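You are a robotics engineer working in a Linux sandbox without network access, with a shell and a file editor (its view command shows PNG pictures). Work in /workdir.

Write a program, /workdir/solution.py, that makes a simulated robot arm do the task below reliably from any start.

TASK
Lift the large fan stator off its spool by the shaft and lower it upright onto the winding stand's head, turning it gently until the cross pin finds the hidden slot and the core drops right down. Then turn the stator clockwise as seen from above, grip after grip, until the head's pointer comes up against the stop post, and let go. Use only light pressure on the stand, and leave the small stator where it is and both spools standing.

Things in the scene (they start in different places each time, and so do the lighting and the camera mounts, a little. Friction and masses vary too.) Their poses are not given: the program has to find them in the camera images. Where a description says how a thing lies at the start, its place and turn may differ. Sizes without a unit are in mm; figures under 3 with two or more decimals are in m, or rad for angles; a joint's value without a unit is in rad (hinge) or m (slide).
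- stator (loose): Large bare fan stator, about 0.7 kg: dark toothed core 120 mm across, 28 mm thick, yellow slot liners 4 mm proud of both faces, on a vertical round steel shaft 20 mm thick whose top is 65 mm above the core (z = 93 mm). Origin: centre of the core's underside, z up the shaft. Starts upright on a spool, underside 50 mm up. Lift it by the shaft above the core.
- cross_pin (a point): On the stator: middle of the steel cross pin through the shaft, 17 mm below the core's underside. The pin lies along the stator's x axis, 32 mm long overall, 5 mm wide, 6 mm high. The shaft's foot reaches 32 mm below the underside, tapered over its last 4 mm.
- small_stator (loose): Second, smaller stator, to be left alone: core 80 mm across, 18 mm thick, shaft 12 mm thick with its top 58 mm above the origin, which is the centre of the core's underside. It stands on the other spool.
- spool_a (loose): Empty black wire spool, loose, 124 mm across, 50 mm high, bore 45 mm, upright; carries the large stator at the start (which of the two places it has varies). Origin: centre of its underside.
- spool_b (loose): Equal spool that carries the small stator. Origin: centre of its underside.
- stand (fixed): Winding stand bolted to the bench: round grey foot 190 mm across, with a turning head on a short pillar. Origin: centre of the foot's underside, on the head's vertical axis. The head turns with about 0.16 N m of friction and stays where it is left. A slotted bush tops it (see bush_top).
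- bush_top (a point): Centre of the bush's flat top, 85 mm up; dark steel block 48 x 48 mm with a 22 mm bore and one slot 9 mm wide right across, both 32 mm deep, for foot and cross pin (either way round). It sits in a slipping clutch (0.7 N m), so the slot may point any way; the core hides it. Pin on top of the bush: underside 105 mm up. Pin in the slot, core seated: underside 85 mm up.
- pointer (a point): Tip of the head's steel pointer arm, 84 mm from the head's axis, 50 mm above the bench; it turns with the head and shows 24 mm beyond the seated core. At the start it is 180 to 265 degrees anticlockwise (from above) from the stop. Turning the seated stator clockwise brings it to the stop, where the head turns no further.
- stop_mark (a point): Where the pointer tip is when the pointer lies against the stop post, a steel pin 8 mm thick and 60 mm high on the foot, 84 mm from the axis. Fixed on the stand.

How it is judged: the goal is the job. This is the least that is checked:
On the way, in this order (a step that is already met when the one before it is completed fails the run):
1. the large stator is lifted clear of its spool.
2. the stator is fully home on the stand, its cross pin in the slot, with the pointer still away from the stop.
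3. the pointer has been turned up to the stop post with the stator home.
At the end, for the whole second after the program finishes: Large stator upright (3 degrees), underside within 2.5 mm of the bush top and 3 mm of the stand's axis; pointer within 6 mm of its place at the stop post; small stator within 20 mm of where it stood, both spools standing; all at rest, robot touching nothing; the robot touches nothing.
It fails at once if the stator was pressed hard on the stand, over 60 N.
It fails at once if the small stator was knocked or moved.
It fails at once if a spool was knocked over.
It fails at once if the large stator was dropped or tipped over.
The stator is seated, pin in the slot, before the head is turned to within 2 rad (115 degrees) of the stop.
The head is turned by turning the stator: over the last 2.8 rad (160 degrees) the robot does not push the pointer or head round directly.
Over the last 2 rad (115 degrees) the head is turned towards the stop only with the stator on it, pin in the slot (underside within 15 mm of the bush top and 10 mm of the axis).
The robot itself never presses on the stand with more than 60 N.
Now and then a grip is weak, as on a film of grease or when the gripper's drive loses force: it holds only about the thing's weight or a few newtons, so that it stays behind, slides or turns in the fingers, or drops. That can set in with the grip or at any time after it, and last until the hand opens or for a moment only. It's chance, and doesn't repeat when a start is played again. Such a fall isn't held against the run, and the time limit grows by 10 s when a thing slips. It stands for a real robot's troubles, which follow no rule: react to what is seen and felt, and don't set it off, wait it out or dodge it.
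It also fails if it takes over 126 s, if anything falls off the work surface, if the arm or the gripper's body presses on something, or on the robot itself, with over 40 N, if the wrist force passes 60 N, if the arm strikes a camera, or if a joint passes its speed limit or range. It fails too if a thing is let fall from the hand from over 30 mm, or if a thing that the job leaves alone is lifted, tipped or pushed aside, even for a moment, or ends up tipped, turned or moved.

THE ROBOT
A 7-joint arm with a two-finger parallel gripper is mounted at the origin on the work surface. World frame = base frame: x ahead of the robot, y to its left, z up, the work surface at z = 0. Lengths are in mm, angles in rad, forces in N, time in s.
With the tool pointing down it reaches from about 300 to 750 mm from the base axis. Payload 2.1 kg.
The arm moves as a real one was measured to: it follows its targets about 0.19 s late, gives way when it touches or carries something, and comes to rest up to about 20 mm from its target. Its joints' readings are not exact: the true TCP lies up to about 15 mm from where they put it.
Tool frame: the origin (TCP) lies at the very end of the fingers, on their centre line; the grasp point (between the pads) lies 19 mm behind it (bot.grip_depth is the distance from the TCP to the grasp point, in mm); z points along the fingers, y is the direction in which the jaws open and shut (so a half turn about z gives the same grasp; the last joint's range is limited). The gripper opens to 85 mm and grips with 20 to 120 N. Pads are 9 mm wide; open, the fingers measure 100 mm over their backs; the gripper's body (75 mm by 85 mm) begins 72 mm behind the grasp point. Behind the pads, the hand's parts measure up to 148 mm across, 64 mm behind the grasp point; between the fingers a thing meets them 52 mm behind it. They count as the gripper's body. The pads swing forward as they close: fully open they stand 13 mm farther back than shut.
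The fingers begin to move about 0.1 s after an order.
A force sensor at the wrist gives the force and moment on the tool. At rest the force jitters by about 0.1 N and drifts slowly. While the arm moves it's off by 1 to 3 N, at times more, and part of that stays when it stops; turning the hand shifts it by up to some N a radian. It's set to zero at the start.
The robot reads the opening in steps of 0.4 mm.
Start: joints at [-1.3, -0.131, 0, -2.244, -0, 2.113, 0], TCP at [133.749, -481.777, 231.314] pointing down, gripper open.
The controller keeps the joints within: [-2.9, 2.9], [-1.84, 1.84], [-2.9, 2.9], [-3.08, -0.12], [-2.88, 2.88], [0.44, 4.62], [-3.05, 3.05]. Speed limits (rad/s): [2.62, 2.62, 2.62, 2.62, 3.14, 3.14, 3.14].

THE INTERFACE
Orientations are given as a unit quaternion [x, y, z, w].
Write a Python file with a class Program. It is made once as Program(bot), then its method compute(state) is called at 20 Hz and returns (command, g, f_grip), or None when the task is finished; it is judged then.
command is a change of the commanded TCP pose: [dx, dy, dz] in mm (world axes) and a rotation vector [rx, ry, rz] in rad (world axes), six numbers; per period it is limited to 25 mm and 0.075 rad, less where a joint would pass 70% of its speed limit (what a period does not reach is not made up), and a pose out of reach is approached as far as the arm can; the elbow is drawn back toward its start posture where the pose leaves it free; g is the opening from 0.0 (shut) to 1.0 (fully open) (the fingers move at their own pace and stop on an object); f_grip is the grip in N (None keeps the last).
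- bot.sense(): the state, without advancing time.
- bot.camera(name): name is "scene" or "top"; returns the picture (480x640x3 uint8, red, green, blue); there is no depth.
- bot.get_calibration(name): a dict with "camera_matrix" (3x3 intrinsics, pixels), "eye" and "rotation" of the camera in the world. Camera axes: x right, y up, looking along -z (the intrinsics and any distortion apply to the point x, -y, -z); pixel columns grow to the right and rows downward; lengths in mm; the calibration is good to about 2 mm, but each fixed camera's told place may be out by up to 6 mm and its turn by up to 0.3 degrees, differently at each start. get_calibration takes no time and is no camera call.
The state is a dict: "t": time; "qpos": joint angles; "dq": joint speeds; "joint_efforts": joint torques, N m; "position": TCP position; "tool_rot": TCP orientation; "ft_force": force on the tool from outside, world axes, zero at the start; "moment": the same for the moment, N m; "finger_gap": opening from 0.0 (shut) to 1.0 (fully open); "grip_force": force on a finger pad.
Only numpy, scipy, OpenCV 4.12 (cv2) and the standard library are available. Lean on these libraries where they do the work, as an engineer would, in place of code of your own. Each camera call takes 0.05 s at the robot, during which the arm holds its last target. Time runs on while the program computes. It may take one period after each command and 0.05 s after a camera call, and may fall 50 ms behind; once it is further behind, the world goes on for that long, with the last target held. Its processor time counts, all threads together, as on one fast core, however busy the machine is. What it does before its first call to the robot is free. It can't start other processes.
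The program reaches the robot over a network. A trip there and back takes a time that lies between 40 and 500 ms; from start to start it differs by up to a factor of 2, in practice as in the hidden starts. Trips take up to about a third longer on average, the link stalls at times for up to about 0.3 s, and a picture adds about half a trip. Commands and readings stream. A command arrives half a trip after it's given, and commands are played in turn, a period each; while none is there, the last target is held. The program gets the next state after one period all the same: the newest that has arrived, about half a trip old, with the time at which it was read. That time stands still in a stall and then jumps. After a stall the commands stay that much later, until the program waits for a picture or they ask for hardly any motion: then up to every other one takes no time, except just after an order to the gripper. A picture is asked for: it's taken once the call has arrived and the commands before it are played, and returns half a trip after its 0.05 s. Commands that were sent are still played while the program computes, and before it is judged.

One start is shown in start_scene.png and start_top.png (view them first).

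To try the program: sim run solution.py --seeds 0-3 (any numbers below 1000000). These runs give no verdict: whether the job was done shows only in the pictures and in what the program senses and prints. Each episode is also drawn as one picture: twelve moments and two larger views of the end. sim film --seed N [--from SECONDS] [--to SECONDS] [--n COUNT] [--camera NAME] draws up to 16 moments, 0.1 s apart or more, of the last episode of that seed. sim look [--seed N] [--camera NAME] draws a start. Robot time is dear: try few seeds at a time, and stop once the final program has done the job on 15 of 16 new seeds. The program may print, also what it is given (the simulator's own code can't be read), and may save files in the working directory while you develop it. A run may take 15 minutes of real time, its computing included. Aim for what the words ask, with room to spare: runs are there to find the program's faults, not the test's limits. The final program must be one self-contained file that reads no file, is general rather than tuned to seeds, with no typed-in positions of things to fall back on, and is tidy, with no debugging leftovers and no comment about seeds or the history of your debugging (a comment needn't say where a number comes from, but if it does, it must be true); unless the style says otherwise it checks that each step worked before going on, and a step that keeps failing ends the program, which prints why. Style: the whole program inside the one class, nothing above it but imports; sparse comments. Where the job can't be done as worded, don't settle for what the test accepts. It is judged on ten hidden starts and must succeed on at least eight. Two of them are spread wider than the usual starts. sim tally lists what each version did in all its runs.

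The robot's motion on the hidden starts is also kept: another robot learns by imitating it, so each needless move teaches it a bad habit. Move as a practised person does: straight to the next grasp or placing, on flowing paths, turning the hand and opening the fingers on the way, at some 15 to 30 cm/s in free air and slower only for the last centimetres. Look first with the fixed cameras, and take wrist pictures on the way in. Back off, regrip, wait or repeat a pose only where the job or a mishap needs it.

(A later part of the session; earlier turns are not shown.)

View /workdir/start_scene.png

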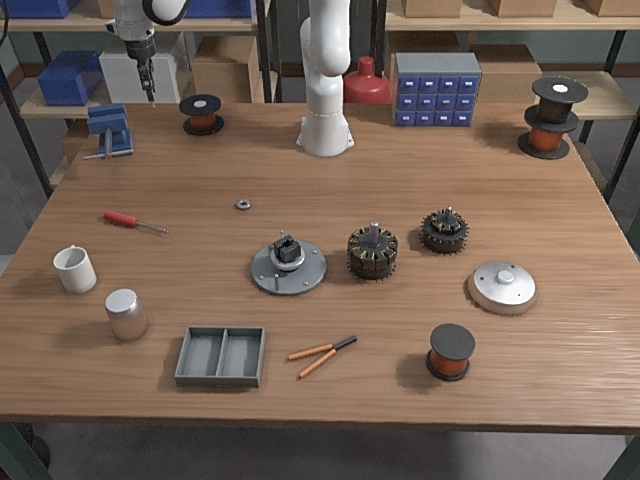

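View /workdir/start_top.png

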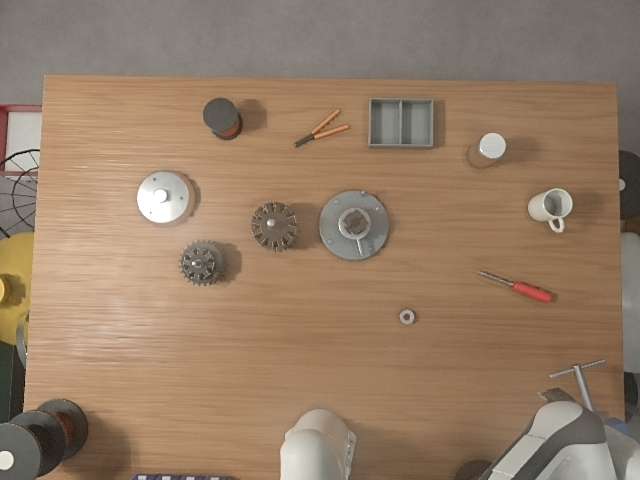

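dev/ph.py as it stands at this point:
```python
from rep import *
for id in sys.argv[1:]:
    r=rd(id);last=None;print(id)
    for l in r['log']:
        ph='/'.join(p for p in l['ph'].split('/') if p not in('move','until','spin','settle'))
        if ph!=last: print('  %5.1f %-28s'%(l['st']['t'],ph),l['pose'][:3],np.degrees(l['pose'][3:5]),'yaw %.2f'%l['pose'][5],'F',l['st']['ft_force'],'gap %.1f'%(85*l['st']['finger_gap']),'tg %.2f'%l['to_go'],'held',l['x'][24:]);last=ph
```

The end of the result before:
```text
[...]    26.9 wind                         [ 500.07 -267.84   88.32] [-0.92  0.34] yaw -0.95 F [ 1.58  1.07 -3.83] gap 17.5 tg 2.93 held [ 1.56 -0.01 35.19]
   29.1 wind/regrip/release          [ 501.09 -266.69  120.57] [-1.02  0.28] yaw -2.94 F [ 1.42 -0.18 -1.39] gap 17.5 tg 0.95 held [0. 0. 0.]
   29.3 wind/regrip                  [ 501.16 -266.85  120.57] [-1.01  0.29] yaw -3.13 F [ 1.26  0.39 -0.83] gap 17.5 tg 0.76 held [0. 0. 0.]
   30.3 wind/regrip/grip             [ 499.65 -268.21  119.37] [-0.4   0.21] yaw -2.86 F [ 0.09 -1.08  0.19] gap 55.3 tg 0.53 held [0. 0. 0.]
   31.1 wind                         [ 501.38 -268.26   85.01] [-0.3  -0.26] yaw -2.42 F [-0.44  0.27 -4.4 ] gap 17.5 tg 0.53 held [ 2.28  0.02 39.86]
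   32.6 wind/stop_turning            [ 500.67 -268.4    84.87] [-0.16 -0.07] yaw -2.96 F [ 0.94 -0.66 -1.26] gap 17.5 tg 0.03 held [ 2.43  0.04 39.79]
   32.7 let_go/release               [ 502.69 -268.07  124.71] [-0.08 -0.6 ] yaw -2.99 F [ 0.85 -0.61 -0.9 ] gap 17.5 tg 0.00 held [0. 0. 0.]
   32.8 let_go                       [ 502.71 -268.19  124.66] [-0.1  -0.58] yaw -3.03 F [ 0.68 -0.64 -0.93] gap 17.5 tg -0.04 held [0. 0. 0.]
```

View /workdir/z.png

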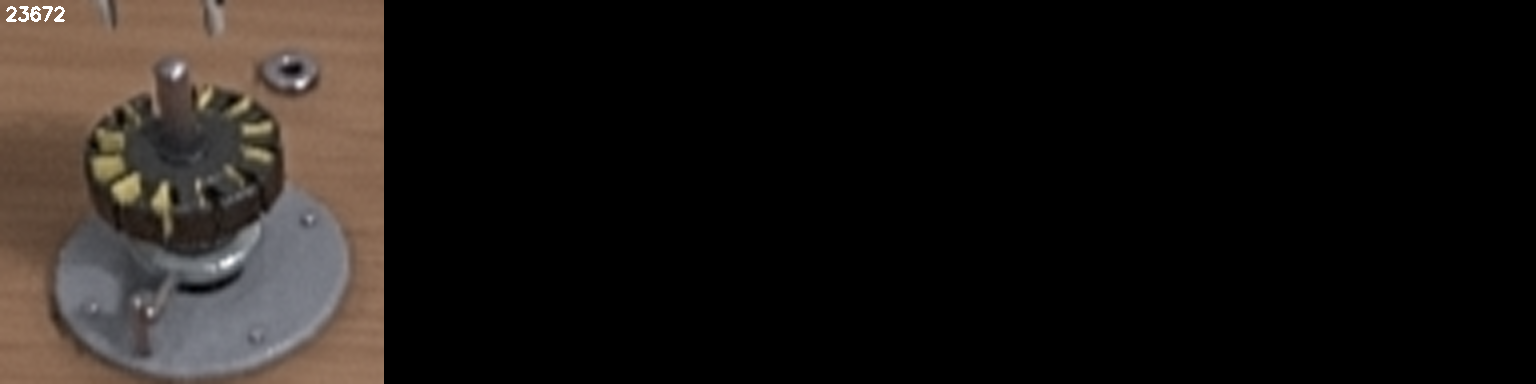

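```bash
cd /workdir && md5sum solution.py && sim run solution.py --seeds 100-103
```

```text
af9d0b7f9f6b26a373e42142222cdb69  solution.py
seed 100: ran (28.41 s, 0.23 s of it while the program computed)
  peaks (forces smoothed over 0.04 s; joint_speed as a share of its limit): {'wrist_N': 12.42, 'joint_speed': 0.44}
seed 101: ran (25.32 s, 0.22 s of it while the program computed)
  peaks (forces smoothed over 0.04 s; joint_speed as a share of its limit): {'wrist_N': 11.85, 'joint_speed': 0.48}
seed 102: ran (28.31 s, 0.31 s of it while the program computed)
  peaks (forces smoothed over 0.04 s; joint_speed as a share of its limit): {'wrist_N': 13.42, 'joint_speed': 0.43}
seed 103: ran (31.47 s, 0.38 s of it while the program computed)
  peaks (forces smoothed over 0.04 s; joint_speed as a share of its limit): {'wrist_N': 10.5, 'joint_speed': 0.41}
seed 100 drawn, picture: /workdir/pics/film_42_100.png
seed 101 drawn, picture: /workdir/pics/film_42_101.png
seed 102 drawn, picture: /workdir/pics/film_42_102.png
seed 103 drawn, picture: /workdir/pics/film_42_103.png
4 run
```

View /workdir/pics/film_42_100.png

```bash
cd /workdir && python3 -c "
import cv2;print(cv2.imread('pics/film_42_100.png').shape)"; sim film --seed 100 --from 28.3 --n 1 --camera top
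```

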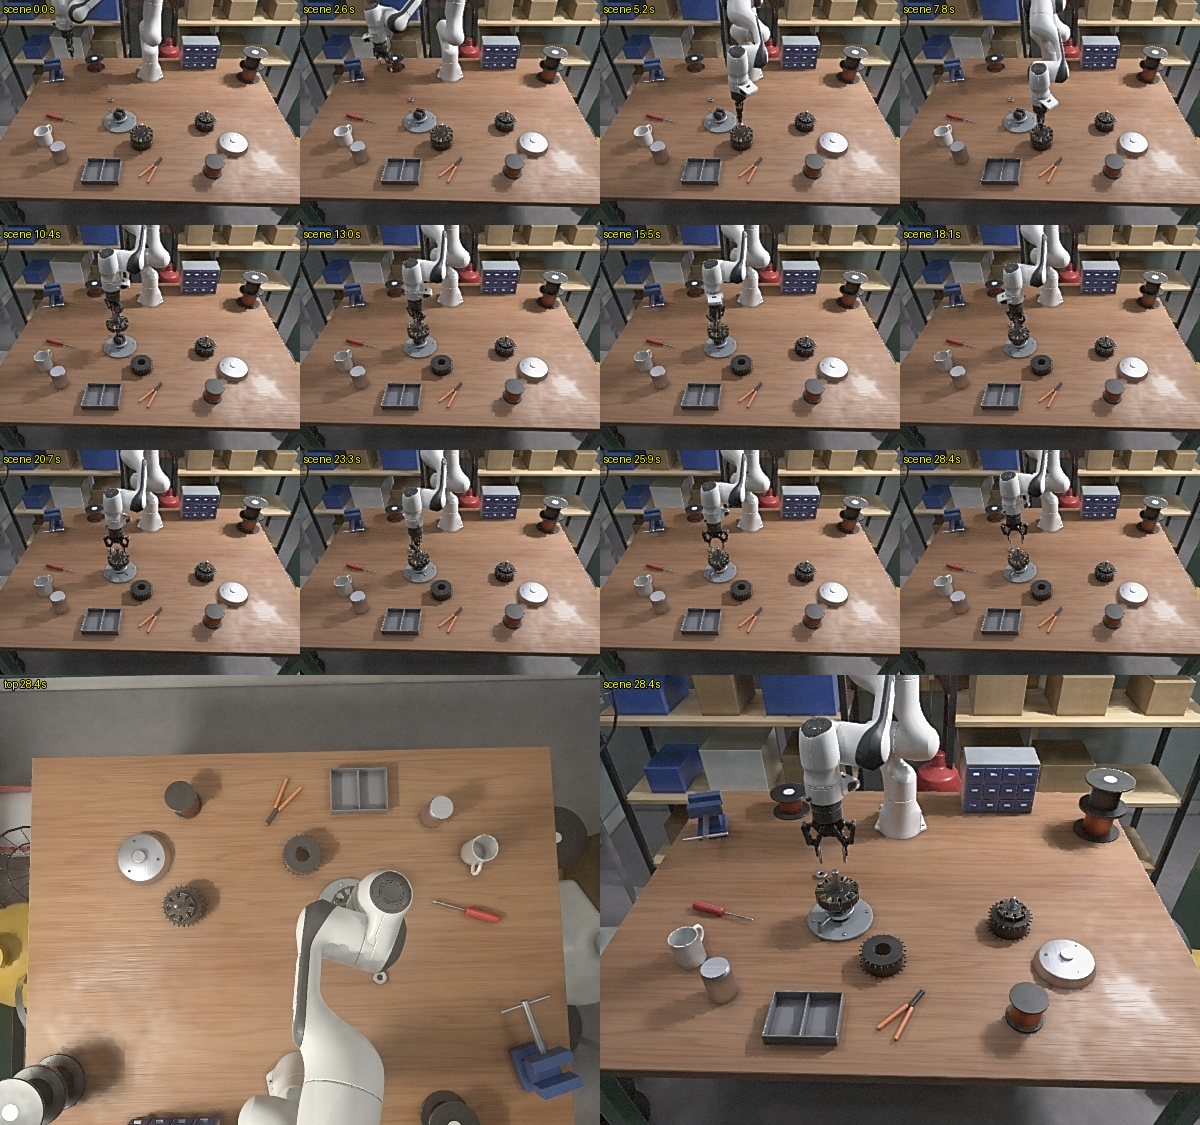

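```text
(1125, 1200, 3)
picture: /workdir/pics/part_1_100.png
```

```bash
cd /workdir && cat > dev/ends.py <<'E'
import sys,glob,cv2,numpy as np,os
L=[]
for s in sys.argv[1:]:
    f=max(glob.glob(f'/workdir/pics/film_*_{s}.png'),key=os.path.getmtime);im=cv2.imread(f)[675:,600:]
    g=im.astype(np.float32);grey=((g[...,0]-g[...,2]>-4)&(g.sum(2)>200)).astype(np.float32)
    k=cv2.getStructuringElement(cv2.MORPH_ELLIPSE,(62,40)).astype(np.float32);sc=cv2.filter2D(grey,-1,k)
    sc[:205]=0;sc[300:]=0;sc[:,:140]=0;sc[:,330:]=0;y,x=np.unravel_index(sc.argmax(),sc.shape)
    a=cv2.resize(cv2.getRectSubPix(im,(100,100),(float(x),float(y-22))),None,fx=4,fy=4,interpolation=cv2.INTER_CUBIC);cv2.putText(a,s,(5,20),0,.6,(255,255,255),2)
    L.append(np.vstack([a,cv2.resize(im[110:380,60:540],(400,225),interpolation=cv2.INTER_AREA)]))
while len(L)%4:L.append(0*L[0])
cv2.imwrite('/workdir/z.png',np.vstack([np.hstack(L[i:i+4]) for i in range(0,len(L),4)]))
E
python3 dev/ends.py 100 101 102 103
```

View /workdir/z.png

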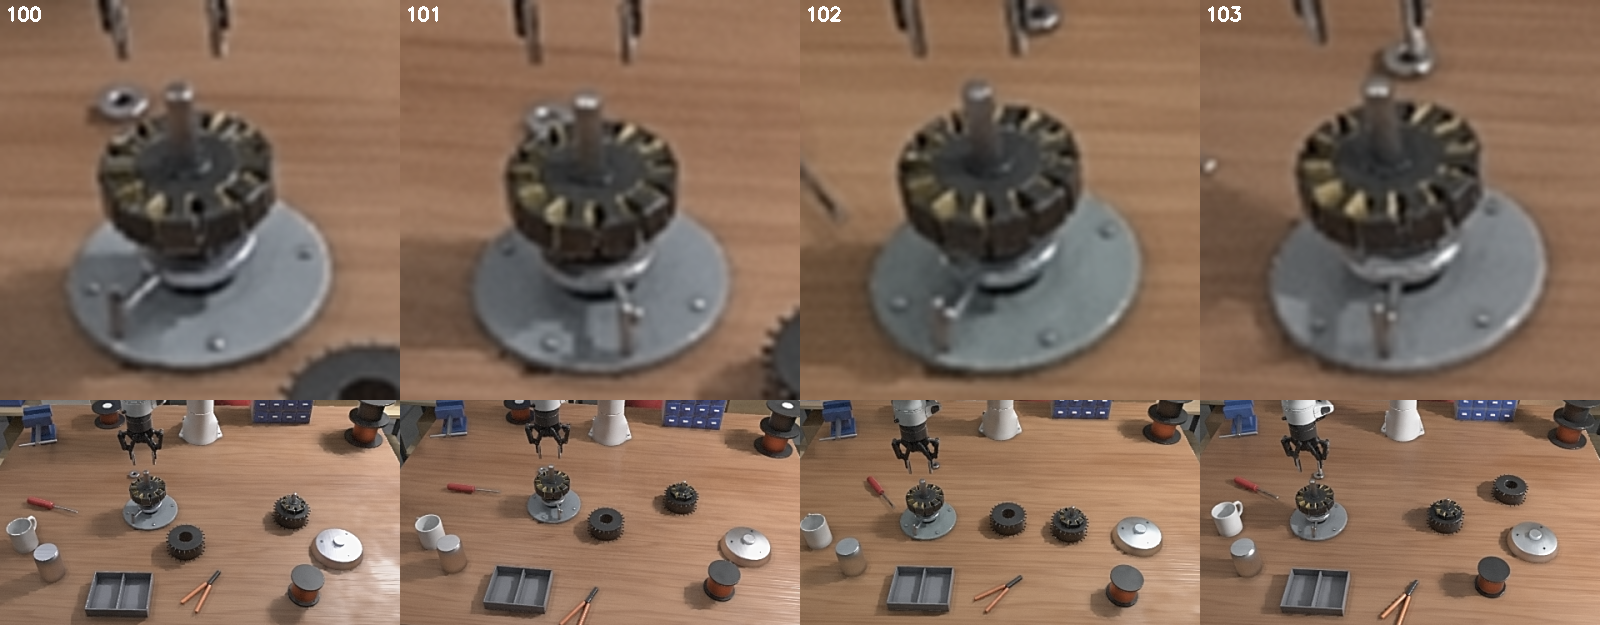

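```bash
cd /workdir && sim run solution.py --seeds 104-109 | grep -v drawn; python3 dev/ends.py 104 105 106 107 108 109
```

View /workdir/z.png

```text
seed 104: ran (22.97 s, 0.54 s of it while the program computed)
  peaks (forces smoothed over 0.04 s; joint_speed as a share of its limit): {'wrist_N': 16.26, 'joint_speed': 0.45}
seed 105: ran (25.7 s, 0.44 s of it while the program computed)
  peaks (forces smoothed over 0.04 s; joint_speed as a share of its limit): {'wrist_N': 14.55, 'joint_speed': 0.42}
seed 106: ran (26.99 s, 0.46 s of it while the program computed)
  peaks (forces smoothed over 0.04 s; joint_speed as a share of its limit): {'wrist_N': 15.97, 'joint_speed': 0.42}
seed 107: ran (32.72 s, 0.49 s of it while the program computed)
  peaks (forces smoothed over 0.04 s; joint_speed as a share of its limit): {'wrist_N': 12.6, 'joint_speed': 0.44}
seed 108: ran (21.57 s, 0.23 s of it while the program computed)
  peaks (forces smoothed over 0.04 s; joint_speed as a share of its limit): {'wrist_N': 13.5, 'joint_speed': 0.41}
seed 109: ran (27.2 s, 0.18 s of it while the program computed)
  peaks (forces smoothed over 0.04 s; joint_speed as a share of its limit): {'wrist_N': 13.37, 'joint_speed': 0.52}
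6 run
```

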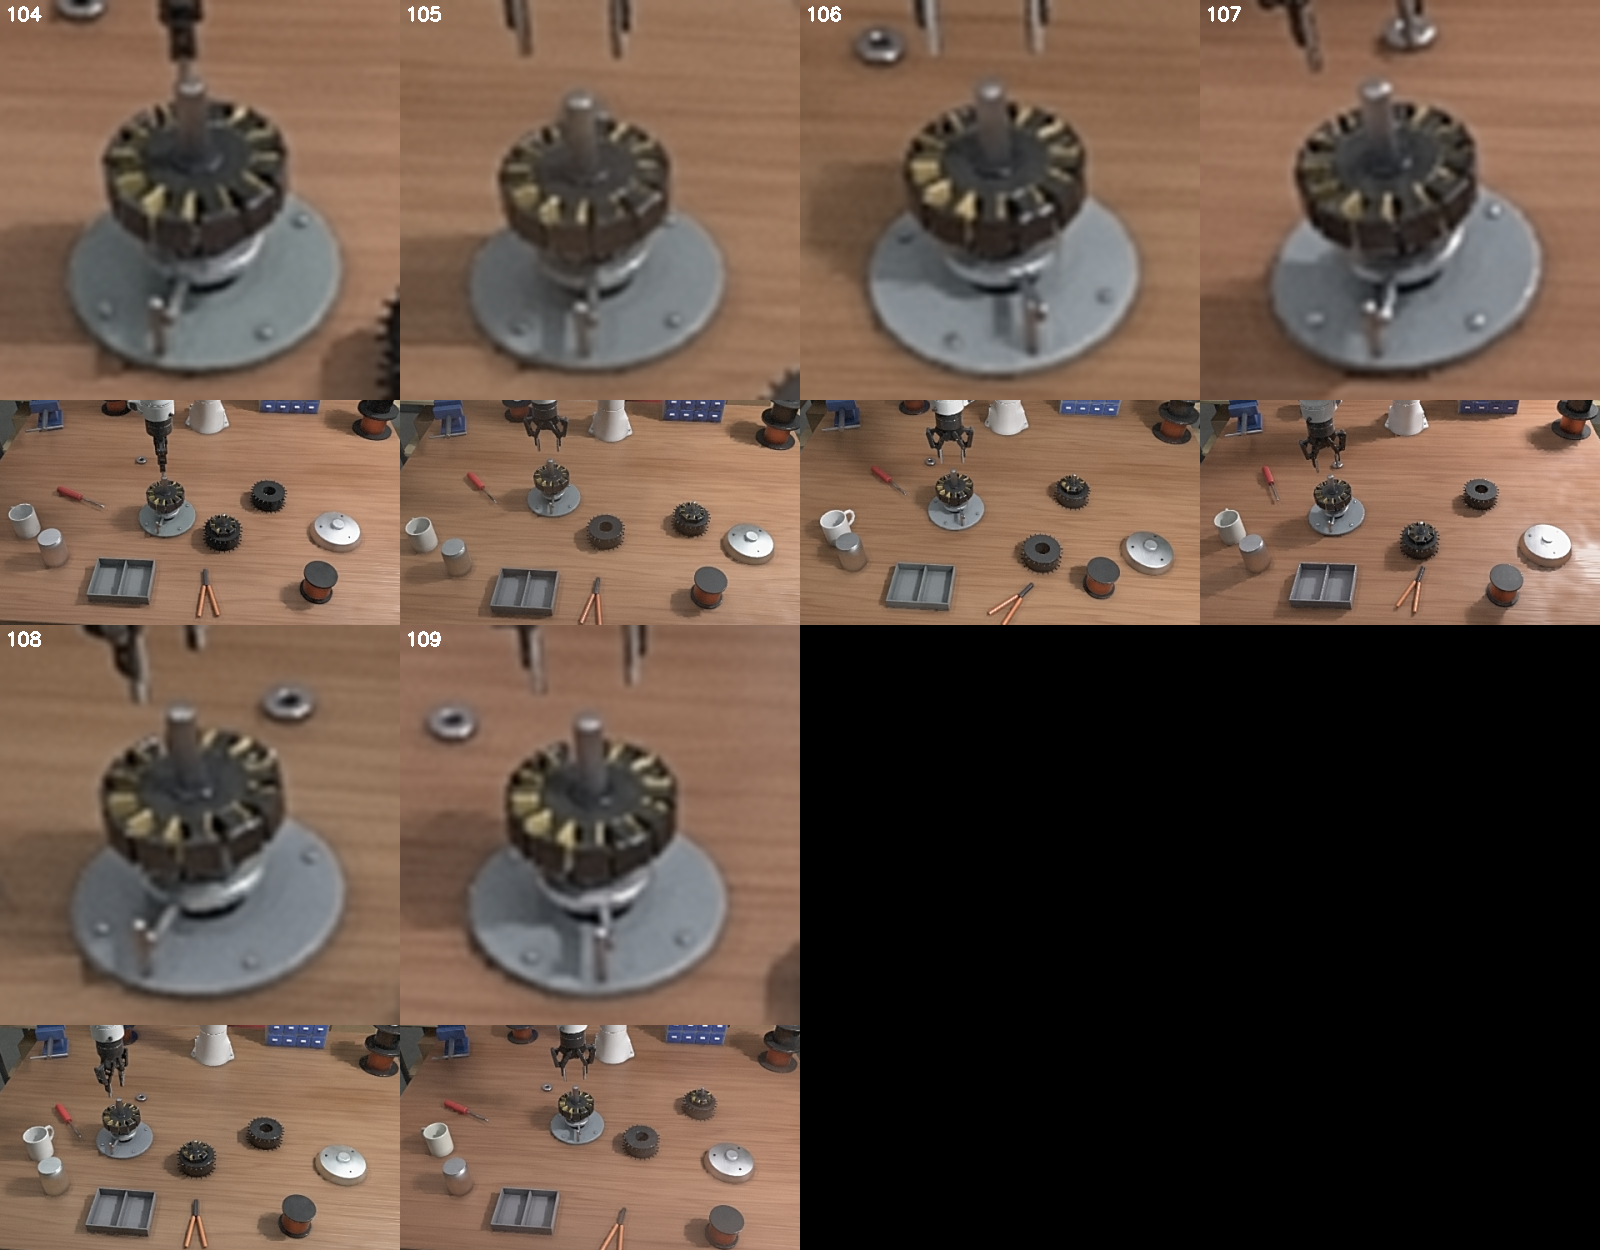

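```bash
cd /workdir && sim run solution.py --seeds 110-115 | grep -v drawn; python3 dev/ends.py 110 111 112 113 114 115; sim tally | tail -4; md5sum solution.py
```

View /workdir/z.png

```text
seed 110: ran (22.11 s, 0.44 s of it while the program computed)
  peaks (forces smoothed over 0.04 s; joint_speed as a share of its limit): {'wrist_N': 13.84, 'joint_speed': 0.51}
seed 111: ran (27.82 s, 0.33 s of it while the program computed)
  peaks (forces smoothed over 0.04 s; joint_speed as a share of its limit): {'wrist_N': 13.74, 'joint_speed': 0.42}
seed 112: ran (23.01 s, 0.2 s of it while the program computed)
  peaks (forces smoothed over 0.04 s; joint_speed as a share of its limit): {'wrist_N': 11.68, 'joint_speed': 0.41}
seed 113: ran (26.92 s, 0.28 s of it while the program computed)
  peaks (forces smoothed over 0.04 s; joint_speed as a share of its limit): {'wrist_N': 9.67, 'joint_speed': 0.44}
seed 114: ran (26.57 s, 0.27 s of it while the program computed)
  peaks (forces smoothed over 0.04 s; joint_speed as a share of its limit): {'wrist_N': 13.04, 'joint_speed': 0.42}
seed 115: ran (27.63 s, 0.4 s of it while the program computed)
  peaks (forces smoothed over 0.04 s; joint_speed as a share of its limit): {'wrist_N': 11.42, 'joint_speed': 0.41}
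6 run
version 4, dev/wrap.py: 5 runs, on seeds 0-1,3; peak wrist force 17 N, highest fall 0 mm, largest shift of a thing to be left alone 0 mm
version 5, dev/wrap.py: 6 runs, on seeds 4-9; peak wrist force 17 N, highest fall 0 mm, largest shift of a thing to be left alone 0 mm
version 6, dev/inj.py: 12 runs, on seeds 3-9; peak wrist force 15 N, highest fall 94 mm, largest shift of a thing to be left alone 0 mm
version 7, solution.py as it stands: 16 runs, on seeds 100-115; peak wrist force 16 N, highest fall 0 mm, largest shift of a thing to be left alone 0 mm
af9d0b7f9f6b26a373e42142222cdb69  solution.py
```

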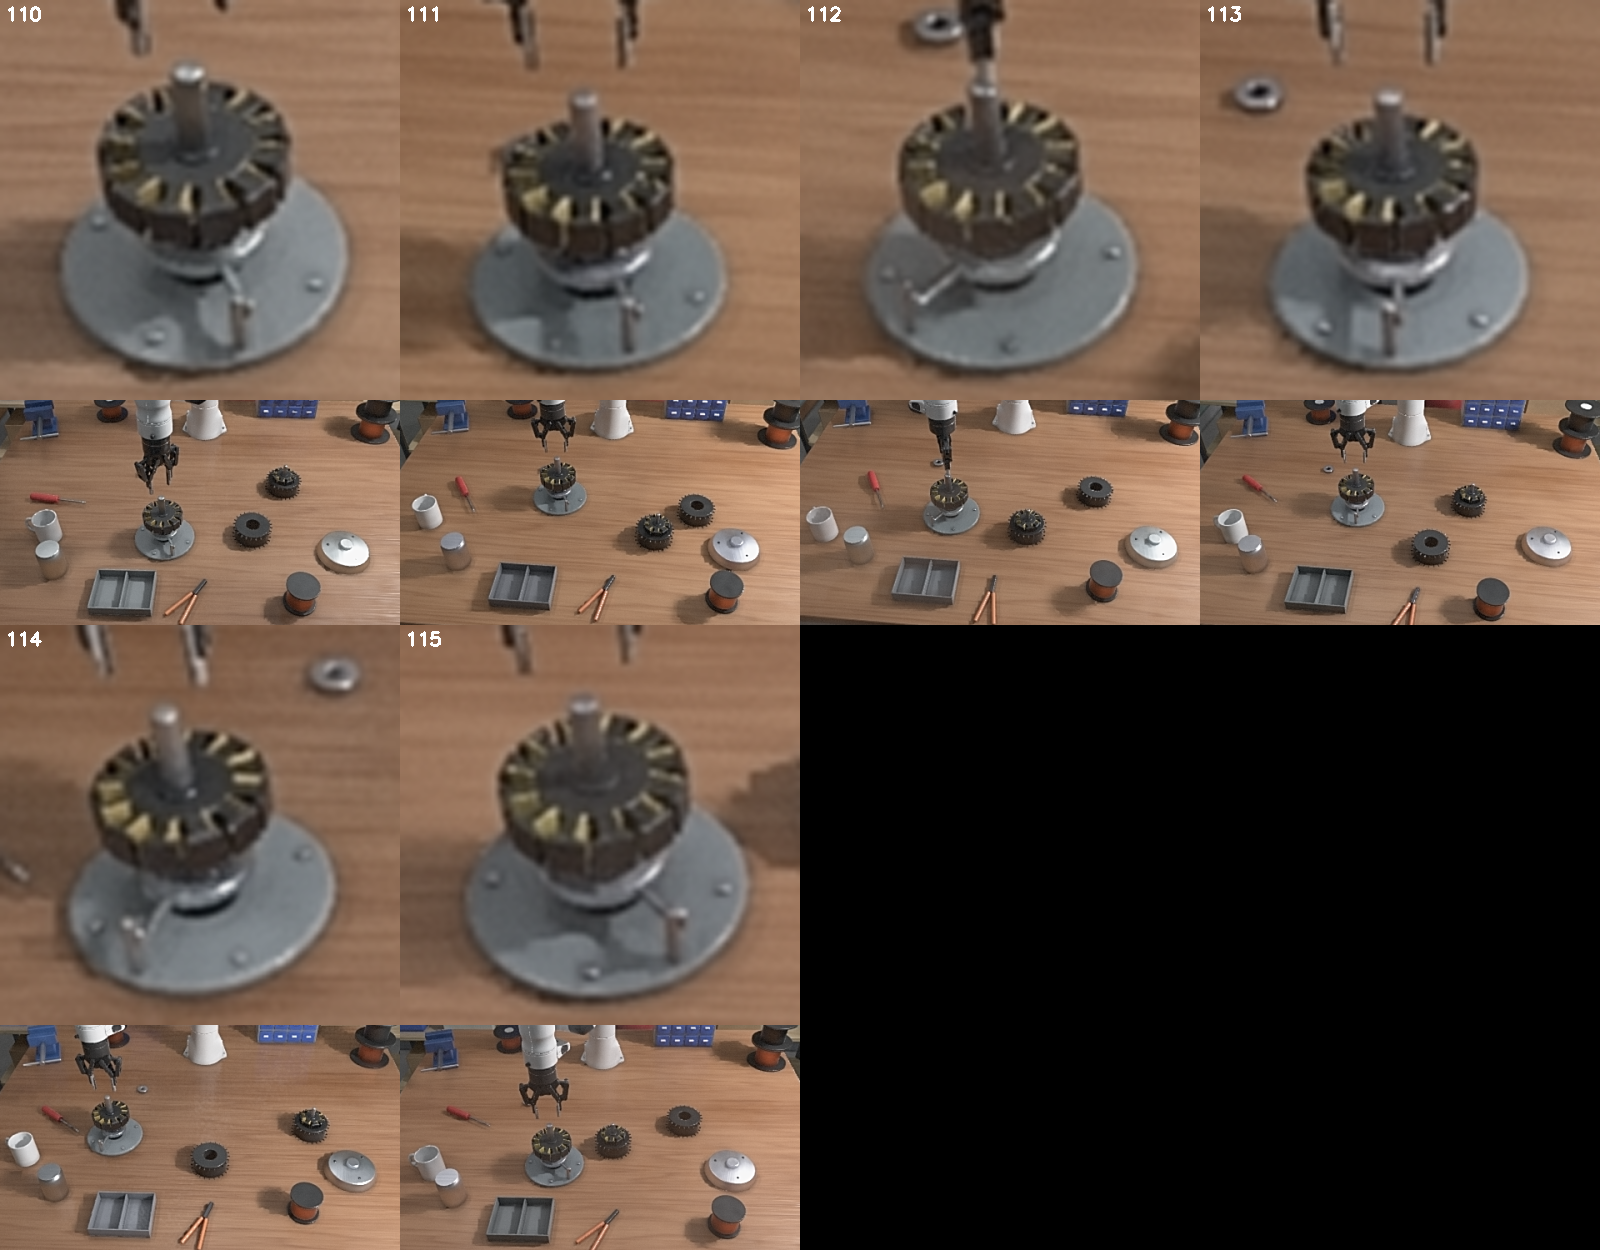

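```bash
cd /workdir && head -8 solution.py; grep -n -i -E "open\(|print\(|seed|debug|todo|#" solution.py; python3 - <<'E'
import ast,re
s=open('solution.py').read();t=ast.parse(s);print([type(n).__name__ for n in t.body])
c=t.body[-1]
print('unused:',[n.name for n in c.body if isinstance(n,ast.FunctionDef) and len(re.findall(r'\b'+n.name+r'\b',s))<2])
E
cd dev; python3 ph.py d78100 d47687 | cut -c1-90; sim tally
```

```text
import cv2
import numpy as np
from scipy import ndimage
from scipy.optimize import approx_fprime, differential_evolution
from scipy.spatial.transform import Rotation


class Program:
23:    # Heights of the core's underside, then heights above it.
32:    # The arm: links as (a, d, sine of twist); springs and dry friction in SI units.
38:    # The joint readings' typical errors; the filter refines them from the pictures.
41:    # Parts of the Kalman filter's state; HELD is the stator's origin in the tool frame.
45:    # The core's dark outline shows this far off its true place in the scene picture.
77:            print("Stopped:", why)
81:    # ---- the job
95:                print("Mishap:", why)
100:        # With the jaws along the line of sight, the camera measures best what the narrow pads need.
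137:        # The flat pads square the shaft in one direction only.
163:                # Try once more where it stands; after that, lift it out and start afresh.
273:    def check_open(self):
282:        yield from self.check_open()
289:        yield from self.check_open()
300:        yield from self.check_open()
333:    # ---- sensing and motion
342:        # The head turns with the wrist only while its friction is felt.
458:    # ---- estimation
505:    # ---- vision
663:        # Shut fingers lie over the dark core in the picture and are left out.
677:            # The shaft has slid along the pads.
726:                                       maxiter=70, tol=0.002, seed=0, polish=False, vectorized=True,
732:        # Shaft up, it leans some 30 degrees on the bench; shaft down, over 50.
['Import', 'Import', 'ImportFrom', 'ImportFrom', 'ImportFrom', 'ClassDef']
unused: ['__init__', 'compute']
d78100
    0.0 pick                         [ 138.24 -474.85  223.68] [ 1.26 -0.39] yaw -1.30 F [
    7.0 pick/grip                    [448.12 173.99 102.45] [-0.75 -0.27] yaw 1.48 F [1.95
    8.3 seat/carry                   [446.94 176.47  50.05] [-0.05 -0.16] yaw 1.48 F [ 2.0
   10.7 recover                      [486.37  -6.2  201.12] [ 1.14 -0.97] yaw 1.94 F [-0.7
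d47687
    0.0 pick                         [ 138.23 -474.84  223.67] [ 1.26 -0.39] yaw -1.30 F [
    6.6 pick/grip                    [567.45  86.46 106.56] [0.11 1.28] yaw 1.55 F [-0.24 
    7.3 seat/carry                   [570.42  87.23  50.07] [0.05 0.81] yaw 1.55 F [-2.51 
    9.2 recover                      [568.98   1.84 204.95] [-0.19 -0.74] yaw 1.73 F [-0.8
   10.2 pick                         [ 532.86 -131.68  200.8 ] [0.37 0.35] yaw 2.02 F [-0.
   14.6 pick/grip                    [574.17  91.   103.49] [0.22 0.2 ] yaw 1.55 F [-0.33 
   16.1 recover/release              [574.16  90.14  87.23] [-0.09  0.21] yaw 1.55 F [-0.6
   16.7 recover                      [574.24  89.83  87.21] [-0.19  0.18] yaw 1.55 F [-0.8
version 1, dev/cap.py: 12 runs, on seeds 0-11; peak wrist force 0 N, highest fall 0 mm, largest shift of a thing to be left alone 0 mm
version 2, dev/ex1.py: 2 runs, on seeds 2-3; peak wrist force 1 N, highest fall 0 mm, largest shift of a thing to be left alone 0 mm
version 3, dev/wrap.py: 1 runs, on seeds 2; peak wrist force 12 N, highest fall 0 mm, largest shift of a thing to be left alone 0 mm
version 4, dev/wrap.py: 5 runs, on seeds 0-1,3; peak wrist force 17 N, highest fall 0 mm, largest shift of a thing to be left alone 0 mm
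version 5, dev/wrap.py: 6 runs, on seeds 4-9; peak wrist force 17 N, highest fall 0 mm, largest shift of a thing to be left alone 0 mm
version 6, dev/inj.py: 12 runs, on seeds 3-9; peak wrist force 15 N, highest fall 94 mm, largest shift of a thing to be left alone 0 mm
version 7, solution.py: 16 runs, on seeds 100-115; peak wrist force 16 N, highest fall 0 mm, largest shift of a thing to be left alone 0 mm
The program as it stands hasn't run.
```

```bash
cd /workdir && md5sum solution.py && sim tally | tail -1
```

```text
af9d0b7f9f6b26a373e42142222cdb69  solution.py
version 7, solution.py as it stands: 16 runs, on seeds 100-115; peak wrist force 16 N, highest fall 0 mm, largest shift of a thing to be left alone 0 mm
```

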